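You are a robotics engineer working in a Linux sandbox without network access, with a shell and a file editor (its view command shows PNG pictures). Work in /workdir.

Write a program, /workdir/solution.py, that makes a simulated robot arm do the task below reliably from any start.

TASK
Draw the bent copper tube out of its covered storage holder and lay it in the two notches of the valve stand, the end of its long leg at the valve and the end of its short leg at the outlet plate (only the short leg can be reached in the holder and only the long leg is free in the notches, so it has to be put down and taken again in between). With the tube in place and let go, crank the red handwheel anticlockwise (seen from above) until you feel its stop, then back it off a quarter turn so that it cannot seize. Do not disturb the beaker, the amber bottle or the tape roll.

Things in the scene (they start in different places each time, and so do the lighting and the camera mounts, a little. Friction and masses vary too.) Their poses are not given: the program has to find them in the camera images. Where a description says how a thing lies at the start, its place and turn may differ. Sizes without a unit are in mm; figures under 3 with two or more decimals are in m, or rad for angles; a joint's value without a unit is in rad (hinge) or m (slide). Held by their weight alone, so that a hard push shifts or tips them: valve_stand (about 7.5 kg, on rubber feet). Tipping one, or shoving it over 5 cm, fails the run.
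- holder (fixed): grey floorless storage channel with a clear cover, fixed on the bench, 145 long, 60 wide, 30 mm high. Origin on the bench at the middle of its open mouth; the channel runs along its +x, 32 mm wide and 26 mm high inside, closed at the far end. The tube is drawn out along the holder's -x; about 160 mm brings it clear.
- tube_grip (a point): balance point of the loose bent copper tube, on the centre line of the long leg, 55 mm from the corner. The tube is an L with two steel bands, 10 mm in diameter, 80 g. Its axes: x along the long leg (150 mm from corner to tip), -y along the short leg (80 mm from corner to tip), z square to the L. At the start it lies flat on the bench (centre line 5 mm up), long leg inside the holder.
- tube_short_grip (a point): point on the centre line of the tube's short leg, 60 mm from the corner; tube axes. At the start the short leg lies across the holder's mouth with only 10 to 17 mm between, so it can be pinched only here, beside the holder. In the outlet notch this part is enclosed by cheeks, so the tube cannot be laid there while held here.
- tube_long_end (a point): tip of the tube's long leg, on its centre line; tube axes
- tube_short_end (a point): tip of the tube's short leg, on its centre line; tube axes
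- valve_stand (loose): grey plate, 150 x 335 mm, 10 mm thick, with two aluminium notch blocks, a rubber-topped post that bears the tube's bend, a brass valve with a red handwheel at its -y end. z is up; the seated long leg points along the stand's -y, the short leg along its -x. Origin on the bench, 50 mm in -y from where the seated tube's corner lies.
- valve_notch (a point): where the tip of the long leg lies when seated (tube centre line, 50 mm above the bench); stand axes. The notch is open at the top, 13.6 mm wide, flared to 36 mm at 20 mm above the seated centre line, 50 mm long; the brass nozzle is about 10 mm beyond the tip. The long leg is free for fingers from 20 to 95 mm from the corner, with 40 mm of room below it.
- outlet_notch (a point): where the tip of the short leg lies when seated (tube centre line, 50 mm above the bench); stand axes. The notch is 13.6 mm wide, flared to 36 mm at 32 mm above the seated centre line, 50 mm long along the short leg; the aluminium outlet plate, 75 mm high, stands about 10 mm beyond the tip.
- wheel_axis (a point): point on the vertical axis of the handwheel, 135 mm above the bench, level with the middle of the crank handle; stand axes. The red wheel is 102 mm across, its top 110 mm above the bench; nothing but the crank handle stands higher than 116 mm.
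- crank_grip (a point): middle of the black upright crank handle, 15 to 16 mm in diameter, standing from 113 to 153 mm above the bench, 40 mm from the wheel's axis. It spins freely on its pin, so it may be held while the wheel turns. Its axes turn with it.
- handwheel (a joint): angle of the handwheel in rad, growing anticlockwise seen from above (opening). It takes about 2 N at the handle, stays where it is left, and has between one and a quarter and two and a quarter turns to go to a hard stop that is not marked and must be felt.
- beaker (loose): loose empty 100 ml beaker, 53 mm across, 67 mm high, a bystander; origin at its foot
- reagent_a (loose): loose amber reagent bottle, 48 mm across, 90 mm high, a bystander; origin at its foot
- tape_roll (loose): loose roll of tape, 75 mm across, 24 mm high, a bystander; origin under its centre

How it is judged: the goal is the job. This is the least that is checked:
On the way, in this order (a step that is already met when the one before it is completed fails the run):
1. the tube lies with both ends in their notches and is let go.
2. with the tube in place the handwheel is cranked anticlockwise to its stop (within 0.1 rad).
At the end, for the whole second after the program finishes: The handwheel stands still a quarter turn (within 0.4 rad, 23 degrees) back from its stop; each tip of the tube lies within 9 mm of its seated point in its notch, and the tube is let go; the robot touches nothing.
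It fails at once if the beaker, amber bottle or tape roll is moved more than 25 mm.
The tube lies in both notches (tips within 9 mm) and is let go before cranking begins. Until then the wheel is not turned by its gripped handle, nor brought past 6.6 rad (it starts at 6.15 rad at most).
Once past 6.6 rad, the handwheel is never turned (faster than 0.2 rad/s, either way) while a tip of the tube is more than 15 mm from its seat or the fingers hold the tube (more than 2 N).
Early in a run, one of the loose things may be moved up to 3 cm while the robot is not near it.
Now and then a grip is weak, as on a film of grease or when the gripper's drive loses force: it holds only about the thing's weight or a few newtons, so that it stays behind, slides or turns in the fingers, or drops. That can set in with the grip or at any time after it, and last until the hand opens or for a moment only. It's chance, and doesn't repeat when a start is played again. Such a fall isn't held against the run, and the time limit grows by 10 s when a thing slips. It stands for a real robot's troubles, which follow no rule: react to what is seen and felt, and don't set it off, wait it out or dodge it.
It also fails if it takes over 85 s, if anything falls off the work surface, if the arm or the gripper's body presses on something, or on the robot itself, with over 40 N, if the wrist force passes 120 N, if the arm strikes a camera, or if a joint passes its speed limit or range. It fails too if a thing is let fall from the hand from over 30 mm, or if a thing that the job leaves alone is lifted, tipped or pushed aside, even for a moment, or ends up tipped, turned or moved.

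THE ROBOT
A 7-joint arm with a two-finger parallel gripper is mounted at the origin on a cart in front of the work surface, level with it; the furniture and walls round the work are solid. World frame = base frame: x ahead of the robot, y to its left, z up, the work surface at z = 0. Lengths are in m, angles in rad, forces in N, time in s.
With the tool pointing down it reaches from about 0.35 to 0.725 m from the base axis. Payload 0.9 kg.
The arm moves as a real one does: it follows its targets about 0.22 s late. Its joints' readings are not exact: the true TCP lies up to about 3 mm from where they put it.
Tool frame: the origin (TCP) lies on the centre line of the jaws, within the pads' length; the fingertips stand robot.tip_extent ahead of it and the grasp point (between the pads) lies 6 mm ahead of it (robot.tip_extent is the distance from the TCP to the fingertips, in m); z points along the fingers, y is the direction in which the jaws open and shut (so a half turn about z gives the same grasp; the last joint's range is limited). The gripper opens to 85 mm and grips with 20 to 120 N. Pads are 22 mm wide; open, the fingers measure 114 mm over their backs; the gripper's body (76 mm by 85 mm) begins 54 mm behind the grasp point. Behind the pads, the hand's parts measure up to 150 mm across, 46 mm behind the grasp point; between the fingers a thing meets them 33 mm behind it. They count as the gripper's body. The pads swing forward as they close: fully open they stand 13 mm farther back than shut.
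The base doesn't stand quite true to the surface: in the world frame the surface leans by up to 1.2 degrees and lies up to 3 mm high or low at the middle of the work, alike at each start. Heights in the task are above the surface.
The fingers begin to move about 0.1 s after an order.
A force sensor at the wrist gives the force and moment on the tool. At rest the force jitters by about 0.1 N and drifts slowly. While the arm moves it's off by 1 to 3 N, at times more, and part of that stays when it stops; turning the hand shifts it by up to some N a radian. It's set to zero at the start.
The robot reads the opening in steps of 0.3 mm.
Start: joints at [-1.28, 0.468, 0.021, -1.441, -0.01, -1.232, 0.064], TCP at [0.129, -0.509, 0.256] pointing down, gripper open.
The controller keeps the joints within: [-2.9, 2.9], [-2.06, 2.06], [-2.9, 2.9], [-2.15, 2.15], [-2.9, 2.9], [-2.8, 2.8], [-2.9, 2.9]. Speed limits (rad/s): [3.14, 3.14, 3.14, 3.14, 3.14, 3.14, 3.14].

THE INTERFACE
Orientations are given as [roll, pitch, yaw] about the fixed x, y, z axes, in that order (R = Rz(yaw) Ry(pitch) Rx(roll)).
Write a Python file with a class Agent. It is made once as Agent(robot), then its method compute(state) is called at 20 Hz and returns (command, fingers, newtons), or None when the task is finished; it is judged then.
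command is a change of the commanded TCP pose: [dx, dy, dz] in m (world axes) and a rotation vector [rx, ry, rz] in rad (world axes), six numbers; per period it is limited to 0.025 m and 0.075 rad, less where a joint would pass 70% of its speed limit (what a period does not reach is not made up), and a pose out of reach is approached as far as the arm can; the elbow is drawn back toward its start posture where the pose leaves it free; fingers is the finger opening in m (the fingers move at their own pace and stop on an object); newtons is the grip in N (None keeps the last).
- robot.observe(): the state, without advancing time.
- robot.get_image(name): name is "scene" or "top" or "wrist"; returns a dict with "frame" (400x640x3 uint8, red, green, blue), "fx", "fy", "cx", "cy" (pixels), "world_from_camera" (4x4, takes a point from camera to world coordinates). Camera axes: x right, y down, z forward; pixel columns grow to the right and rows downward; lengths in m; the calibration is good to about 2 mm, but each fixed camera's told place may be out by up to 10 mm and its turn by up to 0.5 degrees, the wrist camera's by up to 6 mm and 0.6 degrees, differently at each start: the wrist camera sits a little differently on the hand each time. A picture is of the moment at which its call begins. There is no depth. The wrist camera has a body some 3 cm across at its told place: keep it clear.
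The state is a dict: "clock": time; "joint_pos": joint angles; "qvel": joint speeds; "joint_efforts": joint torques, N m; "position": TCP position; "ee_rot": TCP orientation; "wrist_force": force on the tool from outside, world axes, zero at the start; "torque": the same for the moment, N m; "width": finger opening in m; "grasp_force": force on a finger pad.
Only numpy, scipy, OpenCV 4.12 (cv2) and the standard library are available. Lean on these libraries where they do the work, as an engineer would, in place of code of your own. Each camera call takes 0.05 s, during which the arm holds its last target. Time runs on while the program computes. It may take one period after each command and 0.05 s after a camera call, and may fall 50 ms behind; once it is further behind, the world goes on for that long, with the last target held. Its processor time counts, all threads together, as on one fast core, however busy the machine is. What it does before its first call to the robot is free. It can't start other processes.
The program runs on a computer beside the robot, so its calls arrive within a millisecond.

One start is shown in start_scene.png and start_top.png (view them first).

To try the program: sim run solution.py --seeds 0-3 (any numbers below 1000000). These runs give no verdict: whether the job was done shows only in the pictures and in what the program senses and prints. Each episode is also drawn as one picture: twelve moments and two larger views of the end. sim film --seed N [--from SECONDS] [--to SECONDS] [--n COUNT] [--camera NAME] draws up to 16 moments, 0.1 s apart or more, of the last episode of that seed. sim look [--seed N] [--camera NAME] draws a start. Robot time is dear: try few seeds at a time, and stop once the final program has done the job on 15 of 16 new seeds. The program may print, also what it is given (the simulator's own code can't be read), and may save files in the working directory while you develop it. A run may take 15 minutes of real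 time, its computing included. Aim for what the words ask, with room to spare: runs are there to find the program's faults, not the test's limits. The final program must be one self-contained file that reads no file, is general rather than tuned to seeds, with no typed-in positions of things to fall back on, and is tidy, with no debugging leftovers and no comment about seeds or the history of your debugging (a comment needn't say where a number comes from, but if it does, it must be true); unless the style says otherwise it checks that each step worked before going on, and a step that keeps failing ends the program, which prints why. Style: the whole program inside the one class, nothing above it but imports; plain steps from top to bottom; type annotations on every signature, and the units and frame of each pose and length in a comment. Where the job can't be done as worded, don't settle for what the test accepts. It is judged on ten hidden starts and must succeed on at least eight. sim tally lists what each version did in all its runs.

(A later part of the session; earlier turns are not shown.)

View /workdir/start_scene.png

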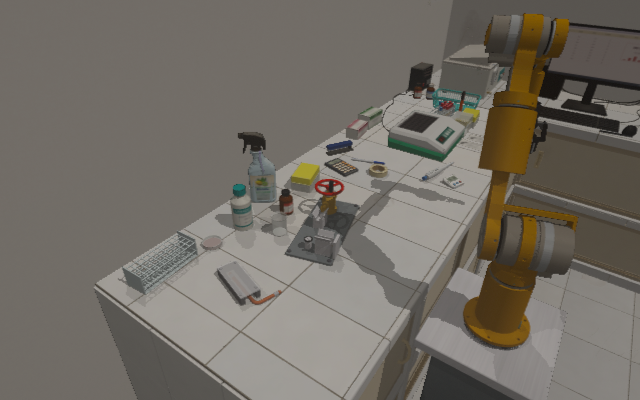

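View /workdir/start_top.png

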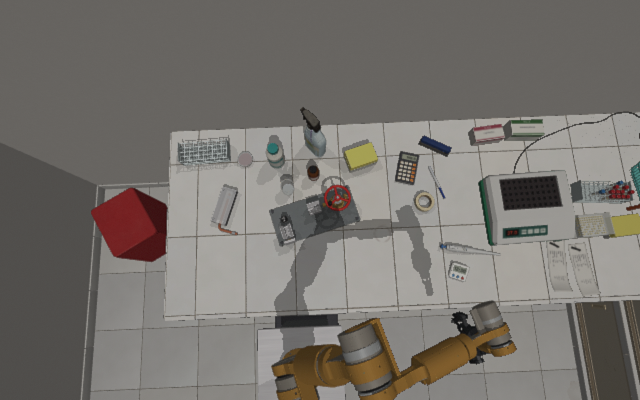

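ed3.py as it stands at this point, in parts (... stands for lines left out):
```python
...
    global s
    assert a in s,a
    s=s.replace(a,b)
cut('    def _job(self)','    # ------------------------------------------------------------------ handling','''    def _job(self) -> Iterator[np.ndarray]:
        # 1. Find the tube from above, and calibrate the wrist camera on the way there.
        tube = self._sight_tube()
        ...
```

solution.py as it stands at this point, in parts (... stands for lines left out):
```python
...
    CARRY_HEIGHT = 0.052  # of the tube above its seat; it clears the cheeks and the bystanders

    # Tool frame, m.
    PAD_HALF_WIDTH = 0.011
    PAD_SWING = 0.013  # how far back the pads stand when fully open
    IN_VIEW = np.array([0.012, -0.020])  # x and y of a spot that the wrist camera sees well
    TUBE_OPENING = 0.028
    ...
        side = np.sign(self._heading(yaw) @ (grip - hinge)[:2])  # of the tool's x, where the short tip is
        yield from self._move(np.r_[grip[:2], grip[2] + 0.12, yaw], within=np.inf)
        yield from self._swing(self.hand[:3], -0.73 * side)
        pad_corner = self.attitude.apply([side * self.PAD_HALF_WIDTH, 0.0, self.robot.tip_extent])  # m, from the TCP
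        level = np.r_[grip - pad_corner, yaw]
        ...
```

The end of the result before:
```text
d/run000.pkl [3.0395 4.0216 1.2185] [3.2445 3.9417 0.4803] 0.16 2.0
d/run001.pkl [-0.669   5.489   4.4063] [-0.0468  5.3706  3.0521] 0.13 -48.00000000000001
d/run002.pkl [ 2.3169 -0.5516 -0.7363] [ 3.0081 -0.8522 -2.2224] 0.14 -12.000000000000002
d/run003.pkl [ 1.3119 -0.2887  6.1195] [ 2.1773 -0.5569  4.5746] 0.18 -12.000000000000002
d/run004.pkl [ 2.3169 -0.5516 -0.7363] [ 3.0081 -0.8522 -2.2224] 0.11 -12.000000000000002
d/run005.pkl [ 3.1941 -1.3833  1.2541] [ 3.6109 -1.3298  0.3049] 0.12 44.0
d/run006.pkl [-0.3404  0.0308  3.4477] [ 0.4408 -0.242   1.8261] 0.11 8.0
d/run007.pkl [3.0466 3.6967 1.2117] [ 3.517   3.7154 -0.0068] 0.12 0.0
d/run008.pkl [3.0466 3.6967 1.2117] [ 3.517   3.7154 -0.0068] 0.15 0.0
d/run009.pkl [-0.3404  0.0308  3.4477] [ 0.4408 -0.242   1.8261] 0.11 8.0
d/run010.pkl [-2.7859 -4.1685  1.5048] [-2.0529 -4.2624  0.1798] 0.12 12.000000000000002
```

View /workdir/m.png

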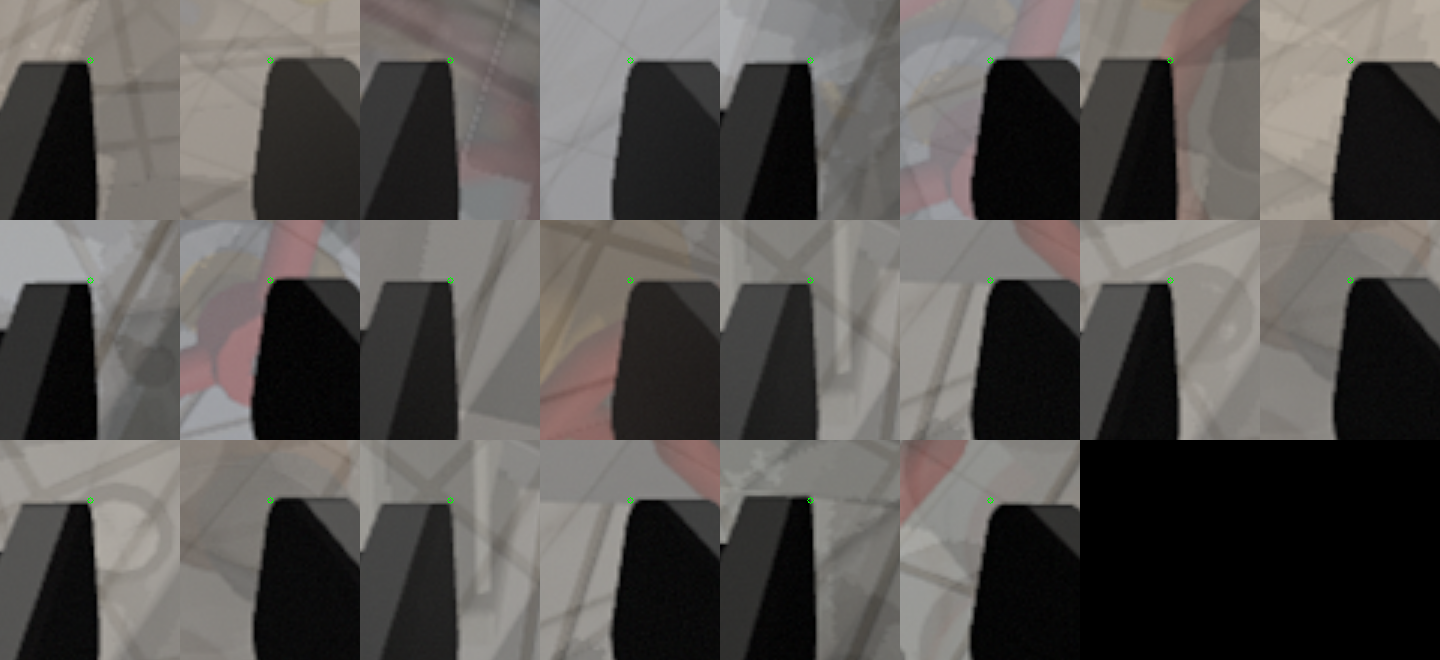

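```bash
cd /workdir; cat > ed12.py <<'E'
exec(open('ed3.py').read().split("cut('    def _job")[0])
rep('''    PAD_HALF_WIDTH = 0.011
''','''    PAD_CORNER = 0.0095  # from the middle of a fingertip to its corner, along x
''')
s=s.replace('PAD_HALF_WIDTH','PAD_CORNER')
open('solution.py','w').write(s)
E
python3 ed12.py; cat -n solution.py | sed -n 1,400p
```

```bash
cd /workdir; sleep 1; cat -n solution.py | sed -n '400,$p'; awk 'length>120{print FILENAME": "FNR" "length}' solution.py
```

```text
     1	from collections.abc import Callable, Generator, Iterator
     2	from typing import Any
     3	
     4	import cv2
     5	import numpy as np
     6	from scipy.ndimage import map_coordinates
     7	from scipy.optimize import least_squares
     8	from scipy.spatial.distance import cdist
     9	from scipy.spatial.transform import Rotation
    10	
    11	
    12	class Agent:
    13	    """Draws the tube from its holder, lays it in the valve stand and opens the valve.
    14	
    15	    Lengths are in m, angles in rad, forces in N, times in s. A "pose" is a 4x4 matrix
    16	    from a thing's frame to the world frame. A "hand" is [x, y, z, yaw] of the TCP in the
    17	    world frame with the fingers pointing down. Steps that take time are generators that
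    18	    yield one arm command per control period.
    19	    """
    20	
    21	    PERIOD = 0.05  # s
    22	    TRIES = 4
    23	    LEAST_MATCH = 0.13  # a poorer match of the tube's shape is something else, such as the bottle
    24	    GRIP_FORCE = 40.0  # N
    25	    SAFE_HEIGHT = 0.195  # m, world; with the TCP this high the fingers clear the crank handle
    26	    FEELING_RATE = 0.7  # rad/s of the crank where the stop may come
    27	
    28	    # Tube frame, m: origin at the balance point, x along the long leg, -y along the short.
    29	    TUBE_RADIUS = 0.005
    30	    BEND_RADIUS = 0.018
    31	    CORNER = np.array([-0.055, 0.0, 0.0])
    32	    TIPS = np.array([[0.095, 0.0, 0.0], [-0.055, -0.080, 0.0]])
    33	    SHORT_GRIP = np.array([-0.055, -0.060, 0.0])
    34	    MIDDLE = np.array([0.015, -0.025, 0.0])  # of its outline
    35	    DRAW = 0.165  # m, planned pull along the long leg
    36	    CLEAR = 0.150  # m, least pull that leaves the tip outside the holder
    37	
    38	    # Stand frame, m.
    39	    SEAT = np.array([0.0, -0.005, 0.050])  # balance point of the seated tube
    40	    POST = np.array([-0.004, 0.046, 0.045])  # middle of the post's rubber top
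    41	    RIM = np.array([0.0, -0.170, 0.104])  # middle of the handwheel's rim
    42	    PLATE = np.array([[-0.095, -0.240], [0.055, 0.095]])  # opposite corners, x and y
    43	    RIM_RADIUS = 0.0455  # to the centre line of the rim
    44	    RIM_WIRE = 0.0055  # half the rim's thickness
    45	    CRANK_RADIUS = 0.040
    46	    CRANK_GRIP_HEIGHT = 0.148  # of the TCP; the fingertips clear the hub
    47	    CARRY_HEIGHT = 0.052  # of the tube above its seat; it clears the cheeks and the bystanders
    48	
    49	    # Tool frame, m.
    50	    PAD_CORNER = 0.0095  # from the middle of a fingertip to its corner, along x
    51	    PAD_SWING = 0.013  # how far back the pads stand when fully open
    52	    IN_VIEW = np.array([0.012, -0.020])  # x and y of a spot that the wrist camera sees well
    53	    TUBE_OPENING = 0.028
    54	    CRANK_OPENING = 0.045
    55	
    56	    def __init__(self, robot: Any) -> None:
    57	        cv2.setNumThreads(1)
    58	        self.robot = robot
    59	        self.tube_line = self._tube_centre_line()  # m, tube frame
    60	        self.state = robot.observe()
    61	        self.hand = np.r_[self.state["position"], self.state["ee_rot"][2]]  # as commanded
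    62	        self.attitude = Rotation.from_euler("xyz", self.state["ee_rot"])  # as commanded
    63	        self.lean = 0.0  # rad about the tool's y, as commanded; zero but for turning the tube over
    64	        self.opening = 0.085  # m
    65	        told = robot.get_image("wrist")["world_from_camera"]
    66	        self.mount = np.linalg.inv(self._tool_pose()) @ told  # camera to tool frame, as told
    67	        self.mount_fix = np.eye(4)  # true camera frame to told camera frame
    68	        self.last_grip = self._tool_pose()  # the tool's pose when it last held the tube firmly
    69	        self.crank_axis = np.zeros(2)  # m, world x and y
    70	        self.crank_angle = 0.0  # rad, world bearing of the handle, counted through the turns
    71	        self.crank_rate = 0.0  # rad/s
    72	        self.free_force = np.zeros(3)  # N, world; the wrist's reading before the latest contact
    73	        self.steps = self._job()
    74	
    75	    def compute(self, state: dict[str, Any]) -> tuple[np.ndarray, float, float] | None:
    76	        self.state = state
    77	        if self._grips_firmly():
    78	            self.last_grip = self._tool_pose()
    79	        try:
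    80	            return next(self.steps), self.opening, self.GRIP_FORCE
    81	        except StopIteration:
    82	            print("Done: the tube is seated and the valve stands a quarter turn from its stop.")
    83	        except RuntimeError as reason:
    84	            print(f"Stopped: {reason}.")
    85	        return None
    86	
    87	    # ------------------------------------------------------------------ the job
    88	
    89	    def _job(self) -> Iterator[np.ndarray]:
    90	        # 1. Find the tube from above, and calibrate the wrist camera on the way there.
    91	        tube = self._sight_tube()
    92	        yield from self._calibrate_on_way(self._tube_lookout(tube, self._yaw(tube) + np.pi / 2))
    93	
    94	        # 2. Draw the tube out by its short leg and put it down on the open bench.
    95	        tube = yield from self._draw_out(tube)
    96	
    97	        # 3. Measure the stand.
    98	        stand = yield from self._survey_stand(self._sight_stand())
    99	
   100	        # 4. Take the tube by its long leg and lay it in the notches.
   101	        stand = yield from self._lay_tube(tube, stand)
   102	
   103	        # 5. Crank the wheel to its stop and a quarter turn back.
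   104	        yield from self._open_valve(stand)
   105	
   106	    def _draw_out(self, rough: np.ndarray) -> Generator[np.ndarray, None, np.ndarray]:
   107	        """Pulls the tube clear of the holder; returns its pose on the open bench."""
   108	        self.opening = self.TUBE_OPENING
   109	        tube = yield from self._inspect_tube(rough, self.hand[3], level=True)
   110	        stored = self._at(tube, self.TIPS[0])  # m, world
   111	        outward = -self._heading(self._yaw(tube))
   112	        drawn = 0.0  # m
   113	        for _ in range(self.TRIES):
   114	            grip = self._at(tube, self.SHORT_GRIP)  # m, world
   115	            if (yield from self._pinch_tube(grip, self._yaw(tube) + np.pi / 2, cluttered=False)):
   116	                yield from self._move(self.hand + [0, 0, 0.004, 0], within=np.inf)
   117	                pull = np.r_[(self.DRAW - drawn) * outward, 0, 0]
   118	                yield from self._move(self.hand + pull, 0.15, keep_on=self._holds_tube)
   119	                yield from self._feel_down(self.hand[2] - 0.012, 0.010)
   120	                yield from self._ease_off()
   121	                tube[:2, 3] += self.hand[:2] - grip[:2]
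   122	            yield from self._let_go(self.TUBE_OPENING)
   123	            tube = yield from self._inspect_tube(tube, self.hand[3], level=True)
   124	            drawn = (self._at(tube, self.TIPS[0]) - stored)[:2] @ outward
   125	            if drawn > self.CLEAR:
   126	                return tube
   127	            print(f"The tube is only {drawn * 1000:.0f} mm out.")
   128	        raise RuntimeError("the tube does not come out of its holder")
   129	
   130	    def _survey_stand(self, rough: np.ndarray) -> Generator[np.ndarray, None, np.ndarray]:
   131	        """Pose of the stand, from close views of its handwheel and its post."""
   132	        yield from self._travel(self._wheel_lookout(rough))
   133	        rim = self._find_rim(self._view("wrist"), self._at(rough, self.RIM))  # m, world
   134	        post = rim + rough[:3, :3] @ (self.POST - self.RIM)  # m, world
   135	        lookout = self._lookout(post, self.hand[3], 0.18)
   136	        lookout[:2] -= 0.03 * self._heading(lookout[3])
   137	        yield from self._travel(lookout)
   138	        post = self._find_post(self._view("wrist"), post, rim)
   139	        stand = self._pose(np.zeros(3), self._bearing(post - rim) - self._bearing(self.POST - self.RIM))
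   140	        stand[:3, 3] = (post + rim) / 2 - self._at(stand, (self.POST + self.RIM) / 2)
   141	        return stand
   142	
   143	    def _lay_tube(self, drawn: np.ndarray, stand: np.ndarray) -> Generator[np.ndarray, None, np.ndarray]:
   144	        """Takes the tube until it is seen seated and let go; returns the stand's last pose."""
   145	        tube = yield from self._inspect_tube(drawn, self._yaw(drawn) + np.pi, level=True)
   146	        spare = self._pose(tube[:3, 3], self._bearing(tube[:3, 3]))  # a clear place to put it down
   147	        for attempt in range(self.TRIES + 1):
   148	            seat = stand @ self._pose(self.SEAT, -np.pi / 2)
   149	            outcome = "missed"
   150	
   151	            # Among the stand's blocks, try another place along the leg each time.
   152	            on_stand = self._at(np.linalg.inv(stand), tube[:3, 3])[:2]  # m, stand frame
   153	            cluttered = bool(np.all((on_stand > self.PLATE[0] - 0.04) & (on_stand < self.PLATE[1] + 0.04)))
   154	            along = (-0.025, 0.0, 0.025)[attempt % 3] if cluttered else 0.0  # m, tube frame
   155	            grip = self._at(tube, np.array([along, 0.0, 0.0]))  # m, world
   156	            if (yield from self._pinch_tube(grip, self._yaw(tube) + np.pi, cluttered)):
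   157	                held = np.linalg.inv(self._tool_pose()) @ tube  # tube frame to tool frame
   158	                outcome = (yield from self._carry_to_seat(held, seat)) if tube[2, 2] > 0 else "upside down"
   159	                if not self._holds_tube():
   160	                    outcome = "dropped"
   161	                elif outcome != "lowered":
   162	                    yield from self._put_down(held, spare)
   163	                tube = self.last_grip @ held
   164	                tube[2, 3] = seat[2, 3] if outcome == "lowered" else spare[2, 3]
   165	            yield from self._let_go(self.TUBE_OPENING)
   166	
   167	            if outcome == "blocked":
   168	                stand = yield from self._survey_stand(stand)
   169	            tube = yield from self._inspect_tube(tube, self.hand[3], level=False)
   170	            if tube[2, 2] < 0 and outcome == "upside down":
   171	                tube = yield from self._turn_over(tube)
   172	            off = self._at(tube, self.TIPS) - self._at(seat, self.TIPS)  # m, world
   173	            if np.linalg.norm(off[:, :2], axis=1).max() < 0.006 and np.abs(off[:, 2]).max() < 0.012:
   174	                print(f"The tube's tips are seen within {np.linalg.norm(off, axis=1).max() * 1000:.1f} mm of their seats.")
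   175	                return stand
   176	            print(f"The tube is not seated ({outcome}).")
   177	        raise RuntimeError("the tube does not come to lie in its notches")
   178	
   179	    def _carry_to_seat(self, held: np.ndarray, seat: np.ndarray) -> Generator[np.ndarray, None, str]:
   180	        """Lifts the held tube and lowers it into the notches: "lowered", "slipping" or "blocked"."""
   181	        hangs = self._at(held, self.tube_line)[:, 2].max()  # m, its lowest point below the TCP
   182	        height = seat[2, 3] + self.CARRY_HEIGHT + hangs  # m, of the TCP, world
   183	        yield from self._move(np.r_[self.hand[:2], height, self.hand[3]], 0.20, 0.03, keep_on=self._grips_firmly)
   184	        if not self._grips_firmly() or self._see_in_hand(held) is None:
   185	            return "slipping"
   186	        over = self._hand_for(held, seat)
   187	        yield from self._move(np.r_[over[:2], height, over[3]], 0.40, arc=True, keep_on=self._holds_tube)
   188	        held = self._see_in_hand(held)
   189	        if held is None:
   190	            return "slipping"
   191	        seated = self._hand_for(held, seat)
   192	        yield from self._move(seated + [0, 0, self.CARRY_HEIGHT - 0.010, 0], 0.10, np.inf)
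   193	        if not (yield from self._feel_down(seated[2] + 0.013, 0.040, limit=8.0, give=True)):
   194	            yield from self._feel_down(seated[2] - 0.008, 0.012, give=True)
   195	        return "lowered" if self.state["position"][2] < seated[2] + 0.014 else "blocked"
   196	
   197	    def _put_down(self, held: np.ndarray, spare: np.ndarray) -> Iterator[np.ndarray]:
   198	        """Lays the held tube at a pose on the open bench, which presses it level."""
   199	        down = self._hand_for(held, spare)
   200	        if np.linalg.norm(down[:2] - self.hand[:2]) > 0.02 or held[2, 2] > 0:
   201	            high = down + [0, 0, 0.11, 0]
   202	            lifted = np.r_[self.hand[:2], max(high[2], self.hand[2] + 0.04), self.hand[3]]
   203	            yield from self._move(lifted, 0.20, np.inf, keep_on=self._holds_tube)
   204	            yield from self._move(high, 0.40, 0.01, arc=True, keep_on=self._holds_tube)
   205	        if self._holds_tube() and not (yield from self._feel_down(down[2] + 0.020, 0.060, limit=10.0)):
   206	            yield from self._feel_down(down[2] - 0.010, 0.015)
   207	        yield from self._ease_off()
   208	
   209	    def _turn_over(self, tube: np.ndarray) -> Generator[np.ndarray, None, np.ndarray]:
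   210	        """Turns the tube like a page about its long leg, until the short leg tips over."""
   211	        self.opening = self.TUBE_OPENING
   212	        grip = self._at(tube, self.SHORT_GRIP + [0, 0.008, 0])  # m, world
   213	        hinge = self._at(tube, self.CORNER)  # m, world
   214	        yaw = self._reachable_yaw(grip, self._bearing(grip - hinge))
   215	        side = np.sign(self._heading(yaw) @ (grip - hinge)[:2])  # of the tool's x, where the short tip is
   216	        yield from self._move(np.r_[grip[:2], grip[2] + 0.12, yaw], within=np.inf)
   217	        yield from self._swing(self.hand[:3], -0.73 * side)
   218	        pad_corner = self.attitude.apply([side * self.PAD_CORNER, 0.0, self.robot.tip_extent])  # m, from the TCP
   219	        level = np.r_[grip - pad_corner, yaw]
   220	        yield from self._move(level + [0, 0, 0.003, 0], 0.20)
   221	        yield from self._feel_down(level[2] - 0.014, 0.010)
   222	        yield from self._ease_off()
   223	        yield from self._close()
   224	        if self._holds_tube():
   225	            yield from self._move(self.hand + [0, 0, 0.003, 0], within=np.inf)
   226	            yield from self._swing(hinge + [0, 0, 0.003], 1.83 * side)
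   227	            yield from self._settle(0.004)
   228	        yield from self._let_go(self.TUBE_OPENING)
   229	        yield from self._wait(0.3)
   230	        yield from self._move(np.r_[self.hand[:2], self.SAFE_HEIGHT - 0.03, yaw], 0.30, np.inf)
   231	        yield from self._swing(self.hand[:3], -self.lean)
   232	        return (yield from self._inspect_tube(tube @ np.diag([1, -1, -1, 1]), self._yaw(tube) + np.pi, level=False))
   233	
   234	    def _open_valve(self, stand: np.ndarray) -> Iterator[np.ndarray]:
   235	        """Cranks to the stop and a quarter turn back; does it over if the handle slips."""
   236	        self.opening = self.CRANK_OPENING
   237	        yield from self._inspect_wheel(stand)
   238	        start = self.crank_angle
   239	        for _ in range(self.TRIES):
   240	            stop = None  # the crank angle at the stop
   241	            if (yield from self._pinch_crank(stand[2, 3] + self.CRANK_GRIP_HEIGHT)):
   242	                stop = yield from self._crank_to_stop(start)
   243	            if stop is not None:
   244	                yield from self._turn(stop - np.pi / 2, 1.2, 15.0)
   245	                yield from self._wait(0.4)
   246	                yield from self._turn(stop - np.pi / 2 + self._crank_lead(), 0.5, 15.0)  # the arm stops short
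   247	                yield from self._wait(0.3)
   248	            let_go_at = self.state["position"][:2].copy()  # m, world
   249	            yield from self._let_go(self.CRANK_OPENING)
   250	            yield from self._inspect_wheel(stand)
   251	            slip = np.linalg.norm(self._crank_handle() - let_go_at)  # m
   252	            if stop is not None and slip < 0.006 and abs(stop - np.pi / 2 - self.crank_angle) < 0.2:
   253	                print(f"The stop came after {(stop - start) / (2 * np.pi):.2f} turns; "
   254	                      f"the wheel is seen {np.degrees(stop - self.crank_angle):.0f} degrees back from it.")
   255	                return
   256	            print("The crank handle slipped in the fingers.")
   257	        raise RuntimeError("the crank handle keeps slipping")
   258	
   259	    def _crank_to_stop(self, start: float) -> Generator[np.ndarray, None, float | None]:
   260	        """The crank angle at the stop, or None if the handle was lost first."""
   261	        free_until = start + 2.5 * np.pi - 0.4  # the stop is 1.25 to 2.25 turns from the start
   262	        give_up_at = start + 4.5 * np.pi + 0.6
   263	        if self.crank_angle < free_until:
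   264	            yield from self._turn(free_until, 1.6, 12.0)
   265	        while self._holds_crank():
   266	            if self.crank_angle >= give_up_at:
   267	                raise RuntimeError("the handwheel has no stop within its stated travel")
   268	            if (yield from self._turn(give_up_at, self.FEELING_RATE, 6.5)):
   269	                # A stop, unlike a stiff spot, also stands up to a slow, firmer push.
   270	                if (yield from self._turn(self.crank_angle + 0.3, 0.2, 10.5)):
   271	                    if self.crank_angle < free_until:
   272	                        raise RuntimeError("the handwheel jams before its stop")
   273	                    return self.crank_angle
   274	        return None
   275	
   276	    # ------------------------------------------------------------------ handling
   277	
   278	    def _pinch_tube(self, grip: np.ndarray, yaw: float, cluttered: bool) -> Generator[np.ndarray, None, bool]:
   279	        """Grips the tube at a world point, with the fingertips just off what it lies on."""
   280	        yaw = self._reachable_yaw(grip, yaw)
   281	        level = grip[2] + self.robot.tip_extent  # m, TCP height with the fingertips at the centre line
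   282	        if cluttered:
   283	            yield from self._move(np.r_[grip[:2], self.hand[2], yaw], within=np.inf)
   284	            yield from self._move(np.r_[grip[:2], max(level + 0.010, 0.120), yaw], 0.25)
   285	            touched = yield from self._feel_down(level + 0.008, 0.030)
   286	        else:
   287	            yield from self._move(np.r_[grip[:2], level + 0.12, yaw], within=np.inf)
   288	            yield from self._move(np.r_[grip[:2], level + 0.002, yaw], 0.25)
   289	            touched = False
   290	        if touched or (yield from self._feel_down(level - 0.014, 0.010)):
   291	            yield from self._ease_off()
   292	        yield from self._close()
   293	        return self._holds_tube()
   294	
   295	    def _pinch_crank(self, height: float) -> Generator[np.ndarray, None, bool]:
   296	        """Grips the crank handle from above, with the TCP at a world height."""
   297	        grip = np.r_[self._crank_handle(), height, self.hand[3]]
   298	        yield from self._move(grip + [0, 0, 0.055, 0], within=0.01)
   299	        yield from self._move(grip, 0.12)
   300	        self.free_force = self.state["wrist_force"].copy()
   301	        self.crank_rate = 0.0
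   302	        yield from self._close()
   303	        return self._holds_crank()
   304	
   305	    def _holds_tube(self) -> bool:
   306	        return 0.005 < self.state["width"] < 0.013
   307	
   308	    def _grips_firmly(self) -> bool:
   309	        return self._holds_tube() and self.state["grasp_force"] > 0.7 * self.GRIP_FORCE
   310	
   311	    def _holds_crank(self) -> bool:
   312	        return 0.011 < self.state["width"] < 0.018
   313	
   314	    def _close(self) -> Iterator[np.ndarray]:
   315	        """Shuts the fingers and waits until they stand still."""
   316	        self.opening = 0.0
   317	        widths = []  # m
   318	        while len(widths) < 6 or (len(widths) < 30 and np.ptp(widths[-3:]) > 0.0004):
   319	            yield np.zeros(6)
   320	            widths.append(self.state["width"])
   321	
   322	    def _let_go(self, opening: float) -> Iterator[np.ndarray]:
   323	        self.opening = opening
   324	        for _ in range(30):
   325	            yield np.zeros(6)
   326	            if self.state["width"] > opening - 0.006:
   327	                return
   328	        raise RuntimeError("the fingers do not open")
   329	
   330	    def _feel_down(self, lowest: float, speed: float, limit: float = 5.0,
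   331	                   give: bool = False) -> Generator[np.ndarray, None, bool]:
   332	        """Lowers the TCP to a world height, in m/s; True if `limit` N bear it up before that.
   333	
   334	        With `give`, the hand yields to sideways forces, so that a flare can guide it.
   335	        """
   336	        self.free_force = self.state["wrist_force"].copy()
   337	        while self.state["position"][2] > lowest + 0.001 and self.hand[2] > lowest - 0.020:
   338	            force = self.state["wrist_force"] - self.free_force
   339	            if force[2] > limit:
   340	                yield self._step(np.r_[self.hand[:2], self.state["position"][2], self.hand[3]])
   341	                return True
   342	            aside = self._give(force[:2]) if give else np.zeros(2)
   343	            yield self._step(self.hand + np.r_[aside, -speed * self.PERIOD, 0])
   344	        return False
   345	
   346	    def _ease_off(self) -> Iterator[np.ndarray]:
   347	        """Takes the fingertips' weight off the bench, so that they can open or shut freely."""
   348	        yield self._step(self.hand + [0, 0, 0.0015, 0])
   349	        yield from self._wait(0.15)
   350	        for _ in range(8):
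   351	            if self.state["wrist_force"][2] - self.free_force[2] < 5.0:
   352	                return
   353	            yield self._step(self.hand + [0, 0, 0.00015, 0])
   354	
   355	    def _turn(self, goal: float, rate: float, limit: float) -> Generator[np.ndarray, None, bool]:
   356	        """Leads the held handle round to a crank angle, in rad/s; True if `limit` N resist it.
   357	
   358	        The hand keeps its yaw. The circle yields to radial and vertical forces, resting
   359	        lightly on the wheel rather than pulling at it.
   360	        """
   361	        sense = np.sign(goal - self.crank_angle)
   362	        while sense * (goal - self.crank_angle) > 0 and self._holds_crank():
   363	            lead = self._crank_lead()
   364	            radial = self._heading(self.crank_angle - lead)
   365	            force = self.state["wrist_force"] - self.free_force
   366	            blocked = sense * (force[0] * radial[1] - force[1] * radial[0]) > limit
   367	            if blocked:
   368	                self.crank_angle, self.crank_rate = self.crank_angle - lead, 0.0
   369	            else:
   370	                braking = self.FEELING_RATE + 1.5 * abs(goal - self.crank_angle)  # rad/s
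   371	                self.crank_rate = min(rate, braking, self.crank_rate + 0.15)
   372	                self.crank_angle += sense * self.crank_rate * self.PERIOD
   373	            self.crank_axis += self._give(force[:2] @ radial) * radial
   374	            yield self._step(np.r_[self._crank_handle(), self.hand[2] + 0.7 * self._give(force[2] - 4.0), self.hand[3]])
   375	            if blocked:
   376	                yield from self._wait(0.3)
   377	                return True
   378	        return False
   379	
   380	    def _crank_handle(self) -> np.ndarray:
   381	        """Where the crank angle puts the handle: m, world x and y."""
   382	        return self.crank_axis + self.CRANK_RADIUS * self._heading(self.crank_angle)
   383	
   384	    def _crank_lead(self) -> float:
   385	        """How far the commanded crank angle is ahead of the hand, anticlockwise."""
   386	        return self._wrap(self.crank_angle - self._bearing(self.state["position"][:2] - self.crank_axis))
   387	
   388	    def _give(self, force: np.ndarray | float) -> np.ndarray:
   389	        """How far to yield to a force in one period, in m; small forces may be sensor error."""
   390	        return 2e-5 * np.clip(force - np.clip(force, -2.0, 2.0), -15.0, 15.0)
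   391	
   392	    # ------------------------------------------------------------------ moving
   393	
   394	    def _step(self, hand: np.ndarray) -> np.ndarray:
   395	        """The command that takes the arm's target to `hand`."""
   396	        attitude = Rotation.from_euler("xyz", [np.pi, -self.lean, hand[3]])
   397	        command = np.r_[hand[:3] - self.hand[:3], (attitude * self.attitude.inv()).as_rotvec()]
   398	        self.hand, self.attitude = hand.copy(), attitude
   399	        return command
   400
```

```text
   400	
   401	    def _shares(self, seconds: float) -> np.ndarray:
   402	        """How much of a move is done after each period: `seconds` at full pace, plus ramps."""
   403	        periods = int(seconds / self.PERIOD) + 1
   404	        pace = np.convolve(np.ones(periods), np.ones(min(periods + 1, 6)))
   405	        return np.cumsum(pace) / pace.sum()
   406	
   407	    def _move(self, goal: np.ndarray, speed: float = 0.45, within: float = 0.003, arc: bool = False,
   408	              keep_on: Callable[[], bool] = lambda: True) -> Iterator[np.ndarray]:
   409	        """Moves to `within` m of a hand at `speed` m/s, straight or in an arc about the base."""
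   410	        start, end = self.hand.copy(), np.array(goal, float)
   411	        length = np.linalg.norm(end[:3] - start[:3])  # m
   412	        if arc:
   413	            for hand in (start, end):
   414	                hand[:2] = np.hypot(*hand[:2]), self._bearing(hand)
   415	            length = np.linalg.norm((end - start)[:3] * [1, max(start[0], end[0]), 1])
   416	        for share in self._shares(max(length / speed, abs(end[3] - start[3]) / 1.4)):
   417	            if not keep_on():
   418	                break
   419	            hand = start + share * (end - start)
   420	            if arc:
   421	                hand[:2] = hand[0] * self._heading(hand[1])
   422	            yield self._step(hand)
   423	        yield from self._settle(within)
   424	
   425	    def _swing(self, pivot: np.ndarray, angle: float) -> Iterator[np.ndarray]:
   426	        """Leans the hand by turning it about the line through a world point along the tool's y."""
   427	        arm, lean = self.hand[:3] - pivot, self.lean
   428	        turn = angle * self.attitude.apply([0, 1, 0])
   429	        for share in self._shares(abs(angle) / 0.9):
   430	            self.lean = lean + share * angle
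   431	            yield self._step(np.r_[pivot + Rotation.from_rotvec(share * turn).apply(arm), self.hand[3]])
   432	
   433	    def _settle(self, within: float) -> Iterator[np.ndarray]:
   434	        """Waits until the TCP is `within` m of its target, or has gone as far as it can."""
   435	        for _ in range(20):
   436	            attitude = Rotation.from_euler("xyz", self.state["ee_rot"])
   437	            error = max(np.linalg.norm(self.state["position"] - self.hand[:3]),
   438	                        0.15 * (attitude * self.attitude.inv()).magnitude())  # m, also at the tube's tip
   439	            if error < within:
   440	                return
   441	            yield np.zeros(6)
   442	        if error > 0.004:  # the controller drops the part of a command that is out of reach
   443	            self.attitude = attitude
   444	            self.hand = np.r_[self.state["position"], self.hand[3]]
   445	
   446	    def _wait(self, seconds: float) -> Iterator[np.ndarray]:
   447	        for _ in range(round(seconds / self.PERIOD)):
   448	            yield np.zeros(6)
   449	
   450	    def _travel(self, goal: np.ndarray) -> Iterator[np.ndarray]:
   451	        """Moves to a lookout, first rising straight up if the fingers are among things."""
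   452	        if self.hand[2] < self.SAFE_HEIGHT - 0.01:
   453	            clear = min(self.hand[2] + 0.11, self.SAFE_HEIGHT + 0.015)  # m, world
   454	            yield from self._move(np.r_[self.hand[:2], clear, self.hand[3]], 0.35, np.inf)
   455	        if not np.allclose(goal, self.hand):
   456	            yield from self._move(goal, within=0.006, arc=True)
   457	
   458	    def _reachable_yaw(self, place: np.ndarray, yaw: float) -> float:
   459	        """The yaw, or the same grasp half a turn round, within the last joint's range."""
   460	        twist = self._wrap(yaw - self._bearing(place))
   461	        return self._bearing(place) + (twist if abs(twist) < 2.75 else twist - np.sign(twist) * np.pi)
   462	
   463	    def _lookout(self, point: np.ndarray, yaw: float, height: float) -> np.ndarray:
   464	        """The hand, `height` above a world point, from which the wrist camera sees it."""
   465	        yaw = self._reachable_yaw(point, yaw)
   466	        place = point[:2] - self.IN_VIEW[0] * self._heading(yaw) - self.IN_VIEW[1] * self._heading(yaw - np.pi / 2)
   467	        reach = np.linalg.norm(place)
   468	        return np.r_[place * np.clip(reach, 0.37, 0.72) / reach, max(point[2] + height, self.SAFE_HEIGHT), yaw]
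   469	
   470	    def _tube_lookout(self, tube: np.ndarray, yaw: float) -> np.ndarray:
   471	        return self._lookout(self._at(tube, self.MIDDLE), yaw, 0.19)
   472	
   473	    def _wheel_lookout(self, stand: np.ndarray) -> np.ndarray:
   474	        return self._lookout(self._at(stand, self.RIM), self._yaw(stand) + np.pi / 2, 0.14)
   475	
   476	    def _hand_for(self, held: np.ndarray, tube: np.ndarray) -> np.ndarray:
   477	        """The hand that brings the held tube (tube frame to tool frame) to a level pose."""
   478	        yaw = self._yaw(tube) + self._yaw(held)
   479	        yaw = self._bearing(tube[:3, 3]) + self._wrap(yaw - self._bearing(tube[:3, 3]))
   480	        offset = Rotation.from_euler("xyz", [np.pi, 0.0, yaw]).apply(held[:3, 3])
   481	        return np.r_[tube[:3, 3] - offset, yaw]
   482	
   483	    # ------------------------------------------------------------------ looking
   484	
   485	    def _calibrate_on_way(self, goal: np.ndarray) -> Iterator[np.ndarray]:
   486	        """Moves to a hand, and finds the wrist camera's true place from the open fingers."""
   487	        views = []
   488	        for count, command in enumerate(self._move(goal, within=0.006, arc=True)):
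   489	            if count % 9 == 0:
   490	                views.append(self._view("wrist"))
   491	            yield command
   492	        # The background passes by, so the fingers' edges are what stays in the mean picture.
   493	        mean = np.mean([np.log(view["value"] + 0.1) for view in views], axis=0)
   494	        camera = dict(views[0], pose=self.mount)  # sees points of the tool frame
   495	        offsets = self._grid(32.0, 0.5)[..., :2].reshape(-1, 2)  # px
   496	        corners, seen = [], []  # each pad's inner front corner: m, tool frame; px
   497	        for side in (-1, 1):
   498	            corner = np.array([self.PAD_CORNER, side * self.state["width"] / 2, self.robot.tip_extent - self.PAD_SWING])
   499	            front = np.linspace(corner + [0, side * 0.001, 0], corner + [0, side * 0.006, 0], 8)
   500	            inner = np.linspace(corner - [0.002, 0, 0], corner - [0.016, 0, 0], 12)
   501	            contrast = 0.0
   502	            for edge, outward in ((front, np.array([0, -1.0])), (inner, np.array([-side, 0.0]))):
   503	                pixels = self._project(camera, edge) + offsets[:, None]
   504	                contrast += (self._read(mean, pixels + outward) - self._read(mean, pixels - outward)).mean(axis=1).clip(0) ** 0.5
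   505	            corners.append(corner)
   506	            seen.append(self._project(camera, corner) + offsets[np.argmax(contrast)])
   507	        shift = least_squares(lambda s: (self._project(camera, corners - s) - seen).ravel(), np.zeros(3)).x  # m, tool
   508	        if np.abs(shift).max() > 0.012:
   509	            print("The fingertips were not made out; using the wrist camera's place as told.")
   510	            return
   511	        self.mount_fix[:3, 3] = self.mount[:3, :3].T @ shift
   512	
   513	    def _inspect_tube(self, rough: np.ndarray, yaw: float, level: bool) -> Generator[np.ndarray, None, np.ndarray]:
   514	        """Pose of the tube near a rough pose, from two wrist views; `level` if it lies flat."""
   515	        doubt = [0.01, 0.01, 0.01, 0.005, 0.005, 0.2] if level else [0.02, 0.02, 0.03, 0.15, 0.15, 0.2]
   516	        enough = 0.25 if level else 0.5  # share that must show copper; a level tube may be in the holder
   517	        tube = rough
   518	        for _ in range(self.TRIES):
   519	            lookout = self._tube_lookout(tube, yaw)
   520	            yield from self._travel(lookout)
   521	            first = self._view("wrist")
   522	            match, tube = self._search_tube(first, tube[:3, 3], 0.30, 0.0025)
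   523	            if match < self.LEAST_MATCH and not level:
   524	                tube = self._sight_tube()
   525	                continue
   526	            if np.linalg.norm(self._tube_lookout(tube, yaw)[:2] - lookout[:2]) > 0.05:
   527	                continue  # it lay at the edge of the picture
   528	            tube = self._fit_tube([first], tube, doubt)
   529	            aside = 0.05 * self._heading(lookout[3] + np.pi / 2)  # m, world
   530	            yield from self._move(lookout + np.r_[aside if np.linalg.norm(lookout[:2] + aside) > 0.37 else -aside, 0, 0], within=0.006)
   531	            views = [first, self._view("wrist")]
   532	            tube = self._fit_tube(views, tube, doubt)
   533	            if all(self._sample(view, view["copper"], self._at(tube, self.tube_line)).mean() > enough for view in views):
   534	                return tube
   535	        raise RuntimeError("the tube cannot be made out")
   536	
   537	    def _see_in_hand(self, held: np.ndarray) -> np.ndarray | None:
   538	        """How the tube now lies (tube frame to tool frame); None if it is gone or askew."""
   539	        view = self._view("wrist")
   540	        tool = view["pose"] @ np.linalg.inv(self.mount @ self.mount_fix)
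   541	        tube = self._fit_tube([view], tool @ held, [0.004, 0.002, 0.002, 0.2, 0.04, 0.02])
   542	        held = np.linalg.inv(tool) @ tube
   543	        ahead = self.tube_line[self._at(held, self.tube_line)[:, 0] > 0.02]  # on the camera's side
   544	        seen = self._sample(view, view["copper"], self._at(tube, ahead)).mean()
   545	        return held if self._holds_tube() and seen > 0.6 and tube[2, 2] > np.cos(0.3) else None
   546	
   547	    def _inspect_wheel(self, stand: np.ndarray) -> Iterator[np.ndarray]:
   548	        """Measures the crank's axis and angle, keeping the count of whole turns."""
   549	        yield from self._travel(self._wheel_lookout(stand))
   550	        view = self._view("wrist")
   551	        rim = self._find_rim(view, self._at(stand, self.RIM))  # m, world
   552	        angles = np.radians(np.arange(360.0))
   553	        radial = np.c_[np.cos(angles), np.sin(angles), np.zeros(360)][:, None]
   554	        red = cv2.GaussianBlur(view["red"], (0, 0), 4)
   555	        spoke = self._sample(view, red, rim + radial * np.linspace(0.018, 0.034, 6)[:, None]).mean(axis=1)
   556	        spokes = np.argmax(spoke.reshape(3, 120).sum(axis=0)) + np.array([0, 120, 240])
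   557	        # The handle stands on one of the three spokes.
   558	        upright = np.linspace(0.015, 0.045, 10)[:, None] * [0, 0, 1]
   559	        shade = self._sample(view, view["value"], rim + radial[spokes] * self.CRANK_RADIUS + upright).mean(axis=1)
   560	        if shade.min() > 0.35:
   561	            raise RuntimeError("the crank handle is not to be seen")
   562	        self.crank_axis = rim[:2]
   563	        self.crank_angle += self._wrap(angles[spokes[np.argmin(shade)]] - self.crank_angle)
   564	
   565	    def _sight_stand(self) -> np.ndarray:
   566	        """Rough pose of the stand, from the top camera: the red rim and the plate's outline."""
   567	        view = self._view("top")
   568	        rim = self._search_rim(view, np.array([0.0, 0.0, self.RIM[2]]), 0.80, 0.004)  # m, world
   569	        outlines = []  # m, stand frame: just outside and just inside the plate's edge
   570	        for margin in (0.009, -0.009):
   571	            (x0, y0), (x1, y1) = self.PLATE + [[-margin], [margin]]
   572	            corners = np.array([[x0, y0, 0.01], [x1, y0, 0.01], [x1, y1, 0.01], [x0, y1, 0.01]])
   573	            outlines.append(np.linspace(corners, np.roll(corners, 1, axis=0), 25))
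   574	
   575	        def contrast(pose: np.ndarray) -> float:
   576	            outside, inside = self._sample(view, view["value"], self._at(pose, np.array(outlines)))
   577	            return float(np.clip(outside - inside, -0.1, 0.1).mean())
   578	
   579	        yaws = np.radians(np.arange(-180, 180, 2))
   580	        return max((self._pose(rim, yaw) @ self._pose(-self.RIM, 0.0) for yaw in yaws), key=contrast)
   581	
   582	    def _sight_tube(self) -> np.ndarray:
   583	        """Rough pose of the tube, from the top camera or, if it is hidden there, the scene camera."""
   584	        for camera in ("top", "scene"):
   585	            match, tube = self._search_tube(self._view(camera), np.array([0.0, 0.0, self.TUBE_RADIUS]), 0.80, 0.004)
   586	            if match > self.LEAST_MATCH:
   587	                return tube
   588	        raise RuntimeError("the tube is not to be seen")
   589	
   590	    def _search_rim(self, view: dict[str, Any], near: np.ndarray, half: float, cell: float) -> np.ndarray:
   591	        """World point, level with `near`, about which a red ring shows best."""
   592	        off = np.abs(np.linalg.norm(self._grid(0.07, cell), axis=-1) - self.RIM_RADIUS)
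   593	        ring, beside = off < self.RIM_WIRE, (off > 0.009) & (off < 0.018)
   594	        places = near + self._grid(half, cell)
   595	        plan = self._sample(view, view["red"], places)
   596	        score = cv2.filter2D(plan, -1, ring / ring.sum() - beside / beside.sum(), borderType=cv2.BORDER_CONSTANT)
   597	        if score.max() < 0.25:
   598	            raise RuntimeError("the handwheel is not to be seen")
   599	        return places.reshape(-1, 3)[score.argmax()]
   600	
   601	    def _find_rim(self, view: dict[str, Any], near: np.ndarray) -> np.ndarray:
   602	        """Middle of the handwheel's rim (world), from a wrist view."""
   603	        angles = np.linspace(0, 2 * np.pi, 180, endpoint=False)
   604	        circle = self.RIM_RADIUS * np.c_[np.cos(angles), np.sin(angles), np.zeros(180)]
   605	        start = self._pose(self._search_rim(view, near, 0.14, 0.002), 0.0)
   606	        return self._fit_wire([view], "red", circle, self.RIM_WIRE, start, [0.01, 0.01, 0.01, 1e-3, 1e-3, 1e-3])[:3, 3]
   607	
   608	    def _find_post(self, view: dict[str, Any], near: np.ndarray, rim: np.ndarray) -> np.ndarray:
   609	        """Middle of the post's top (world): a black ring at a known distance from the rim."""
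   610	        cell = 0.0005  # m
   611	        radius = np.linalg.norm(self._grid(0.018, cell), axis=-1)
   612	        ring, outside = (radius > 0.0105) & (radius < 0.013), (radius > 0.0135) & (radius < 0.016)
   613	        places = near + self._grid(0.06, cell)
   614	        plan = np.log(np.clip(self._sample(view, view["value"], places), 0.1, 0.5))
   615	        score = cv2.filter2D(plan, -1, outside / outside.sum() - ring / ring.sum())
   616	        span = np.linalg.norm(places - rim, axis=-1) - np.linalg.norm(self.POST - self.RIM)
   617	        score[np.abs(span) > 0.008] = 0.0
   618	        if score.max() < 0.25:
   619	            raise RuntimeError("the stand's post is not to be seen")
   620	        return places.reshape(-1, 3)[score.argmax()]
   621	
   622	    def _search_tube(self, view: dict[str, Any], near: np.ndarray, half: float,
   623	                     cell: float) -> tuple[float, np.ndarray]:
   624	        """Match (0 to 1) and level pose of the tube, either side up, that best fit a view's copper."""
   625	        places = near + self._grid(half, cell)
   626	        reach = np.linalg.norm(places[..., :2], axis=-1)
   627	        copper = view["copper"] * np.minimum(view["value"] / 0.7, 1.0)  # the amber bottle is darker
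   628	        plan = self._sample(view, copper, places) * ((reach > 0.20) & (reach < 0.80))
   629	        ridge = cv2.GaussianBlur(plan, (0, 0), 0.003 / cell) - cv2.GaussianBlur(plan, (0, 0), 0.010 / cell)
   630	        bends = np.argwhere(ridge > max(ridge.max() / 3, 0.05))  # cells where the bend may lie
   631	        if bends.size == 0:
   632	            return 0.0, self._pose(near, 0.0)
   633	        bend = self.tube_line[50]
   634	        line = self.tube_line[::5] - bend
   635	        weights = np.where(line[:, 0] > 0.02, 0.4, 1.0)  # the cover may hide the long leg
   636	        # Copper beyond the short tip means that the legs have been mistaken for each other.
   637	        line = np.vstack([line, self.TIPS[1] - bend - np.linspace(0.008, 0.048, 6)[:, None] * [0, 1, 0]])
   638	        weights = np.r_[weights, -np.ones(6)] / weights.sum()
   639	        best, tube = -np.inf, np.eye(4)
   640	        for side in (1, -1):
   641	            for yaw in np.radians(np.arange(0, 360, 4)):
   642	                turn = self._pose(np.zeros(3), yaw) @ np.diag([1, side, side, 1])
   643	                cells = bends[:, None] + np.rint(self._at(turn, line)[:, :2] / cell).astype(int)
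   644	                score = ridge[tuple(np.clip(cells, 0, len(ridge) - 1).T)].T @ weights
   645	                if score.max() > best:
   646	                    best, tube = float(score.max()), turn
   647	                    tube[:3, 3] = places[tuple(bends[score.argmax()])] - self._at(turn, bend)
   648	        return best, tube
   649	
   650	    def _fit_tube(self, views: list[dict[str, Any]], start: np.ndarray, doubt: list[float]) -> np.ndarray:
   651	        return self._fit_wire(views, "copper", self.tube_line, self.TUBE_RADIUS, start, doubt)
   652	
   653	    def _fit_wire(self, views: list[dict[str, Any]], colour: str, line: np.ndarray, radius: float,
   654	                  start: np.ndarray, doubt: list[float]) -> np.ndarray:
   655	        """Pose at which a round wire along `line` (its own frame) fits a colour's outlines.
   656	
   657	        `doubt` is how far `start` may be out: along its axes in m, then about them in rad.
   658	        """
   659	        def pose(change: np.ndarray) -> np.ndarray:
   660	            offset = np.eye(4)
   661	            offset[:3, 3], offset[:3, :3] = change[:3], Rotation.from_rotvec(change[3:6]).as_matrix()
   662	            return start @ offset
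   663	
   664	        def gaps(change: np.ndarray, eye: np.ndarray, rays: np.ndarray) -> tuple[np.ndarray, np.ndarray]:
   665	            """Each ray's distance from the centre line, and how far along the ray that is; m."""
   666	            points = self._at(pose(change), line) - eye
   667	            along = rays @ points.T
   668	            squared = (points ** 2).sum(axis=1) - along ** 2
   669	            nearest = np.arange(len(rays)), squared.argmin(axis=1)
   670	            return np.sqrt(np.maximum(squared[nearest], 0.0)), along[nearest]
   671	
   672	        def residuals(change: np.ndarray, sights: list[tuple[np.ndarray, np.ndarray]], scatter: float) -> np.ndarray:
   673	            parts = [change / np.r_[doubt, 0.001]]
   674	            for eye, rays in sights:
   675	                gap, along = gaps(change, eye, rays)
   676	                miss = (gap - radius - change[6]) * np.linalg.norm(start[:3, 3] - eye) / along
   677	                parts.append(np.arctan(miss / scatter) * np.sqrt(100 / len(rays)))  # strays count for little
   678	            return np.concatenate(parts)
   679	
   680	        outlines = [(view["pose"][:3, 3], self._outline_rays(view, colour)) for view in views]
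   681	        change = np.zeros(7)  # the last entry takes up the blur of the outlines, m
   682	        for gate, scatter in ((0.010, 0.004), (0.003, 0.001)):
   683	            sights = []
   684	            for eye, rays in outlines:
   685	                rays = rays[gaps(change, eye, rays)[0] < radius + gate]
   686	                if len(rays) > 20:
   687	                    sights.append((eye, rays[::len(rays) // 200 + 1]))
   688	            if not sights:
   689	                break
   690	            change = least_squares(residuals, change, args=(sights, scatter), x_scale="jac", max_nfev=15, ftol=1e-3).x
   691	        return pose(change)
   692	
   693	    # ------------------------------------------------------------------ cameras
   694	
   695	    def _view(self, name: str) -> dict[str, Any]:
   696	        """A picture as colour layers (0 to 1), balanced on the white bench, with its camera."""
   697	        image = self.robot.get_image(name)
   698	        frame = image["frame"].astype(np.float32)
   699	        pixels = frame[::5, ::5].reshape(-1, 3)
   700	        light = pixels.sum(axis=1)
   701	        white = np.median(pixels[light >= np.percentile(light, 85)], axis=0)
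   702	        hue, saturation, value = cv2.split(cv2.cvtColor(frame / white, cv2.COLOR_RGB2HSV))
   703	        hue = (hue + 180) % 360 - 180  # degrees
   704	        return {
   705	            "red": np.clip((saturation - 0.35) / 0.2, 0, 1) * ((hue > -15) & (hue < 9)),
   706	            "copper": np.clip((saturation - 0.18) / 0.2, 0, 1) * ((hue > 9) & (hue < 24) & (value > 0.25)),
   707	            "value": value,
   708	            "focal": np.array([image["fx"], image["fy"]]),
   709	            "centre": np.array([image["cx"], image["cy"]]),
   710	            "pose": image["world_from_camera"] @ (self.mount_fix if name == "wrist" else np.eye(4)),
   711	        }
   712	
   713	    def _project(self, view: dict[str, Any], points: np.ndarray) -> np.ndarray:
   714	        """Pixel (column, row) of world points."""
   715	        local = self._at(np.linalg.inv(view["pose"]), points)
   716	        return view["centre"] + view["focal"] * local[..., :2] / np.maximum(local[..., 2:], 0.001)
   717	
   718	    def _sample(self, view: dict[str, Any], layer: np.ndarray, points: np.ndarray) -> np.ndarray:
   719	        """A layer's values where world points appear."""
   720	        return self._read(layer, self._project(view, points))
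   721	
   722	    @staticmethod
   723	    def _read(layer: np.ndarray, pixels: np.ndarray) -> np.ndarray:
   724	        return map_coordinates(layer, [pixels[..., 1], pixels[..., 0]], order=1)
   725	
   726	    def _outline_rays(self, view: dict[str, Any], colour: str) -> np.ndarray:
   727	        """Unit directions (world) from the camera to the outlines of a colour."""
   728	        mask = cv2.medianBlur((view[colour] > 0.5).astype(np.uint8), 3)
   729	        rows, columns = np.nonzero(mask - cv2.erode(mask, cv2.getStructuringElement(cv2.MORPH_CROSS, (3, 3))))
   730	        rays = np.c_[(np.c_[columns, rows] - view["centre"]) / view["focal"], np.ones(len(rows))]
   731	        return (rays / np.linalg.norm(rays, axis=1, keepdims=True)) @ view["pose"][:3, :3].T
   732	
   733	    # ------------------------------------------------------------------ geometry
   734	
   735	    def _tube_centre_line(self) -> np.ndarray:
   736	        """Points from the short tip round the bend to the long tip (m, tube frame)."""
   737	        angles = np.linspace(np.pi, np.pi / 2, 20)
   738	        bend = self.CORNER + self.BEND_RADIUS * np.c_[1 + np.cos(angles), np.sin(angles) - 1, np.zeros(20)]
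   739	        long_end, short_end = self.TIPS + self.TUBE_RADIUS * np.array([[-1, 0, 0], [0, 1, 0]])  # the tips are round
   740	        return np.vstack([np.linspace(short_end, bend[0], 40), bend, np.linspace(bend[-1], long_end, 85)])
   741	
   742	    def _tool_pose(self) -> np.ndarray:
   743	        pose = self._pose(self.state["position"], 0.0)
   744	        pose[:3, :3] = Rotation.from_euler("xyz", self.state["ee_rot"]).as_matrix()
   745	        return pose
   746	
   747	    @staticmethod
   748	    def _pose(origin: np.ndarray, yaw: float) -> np.ndarray:
   749	        pose = np.eye(4)
   750	        pose[:3, 3], pose[:3, :3] = origin, Rotation.from_euler("z", yaw).as_matrix()
   751	        return pose
   752	
   753	    @staticmethod
   754	    def _at(pose: np.ndarray, points: np.ndarray) -> np.ndarray:
   755	        return points @ pose[:3, :3].T + pose[:3, 3]
   756	
   757	    @staticmethod
   758	    def _grid(half: float, cell: float) -> np.ndarray:
   759	        """A level square of points about the origin, x down the rows and y along them; m."""
   760	        ticks = np.arange(-round(half / cell), round(half / cell) + 1) * cell
   761	        x, y = np.meshgrid(ticks, ticks, indexing="ij")
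   762	        return np.stack([x, y, np.zeros_like(x)], axis=-1)
   763	
   764	    @staticmethod
   765	    def _yaw(pose: np.ndarray) -> float:
   766	        return float(np.arctan2(pose[1, 0], pose[0, 0]))
   767	
   768	    @staticmethod
   769	    def _bearing(vector: np.ndarray) -> float:
   770	        return float(np.arctan2(vector[1], vector[0]))
   771	
   772	    @staticmethod
   773	    def _heading(angle: float) -> np.ndarray:
   774	        return np.array([np.cos(angle), np.sin(angle)])
   775	
   776	    @staticmethod
   777	    def _wrap(angle: float) -> float:
   778	        return (angle + np.pi) % (2 * np.pi) - np.pi
solution.py: 174 123
solution.py: 504 129
solution.py: 530 135
solution.py: 533 121
```

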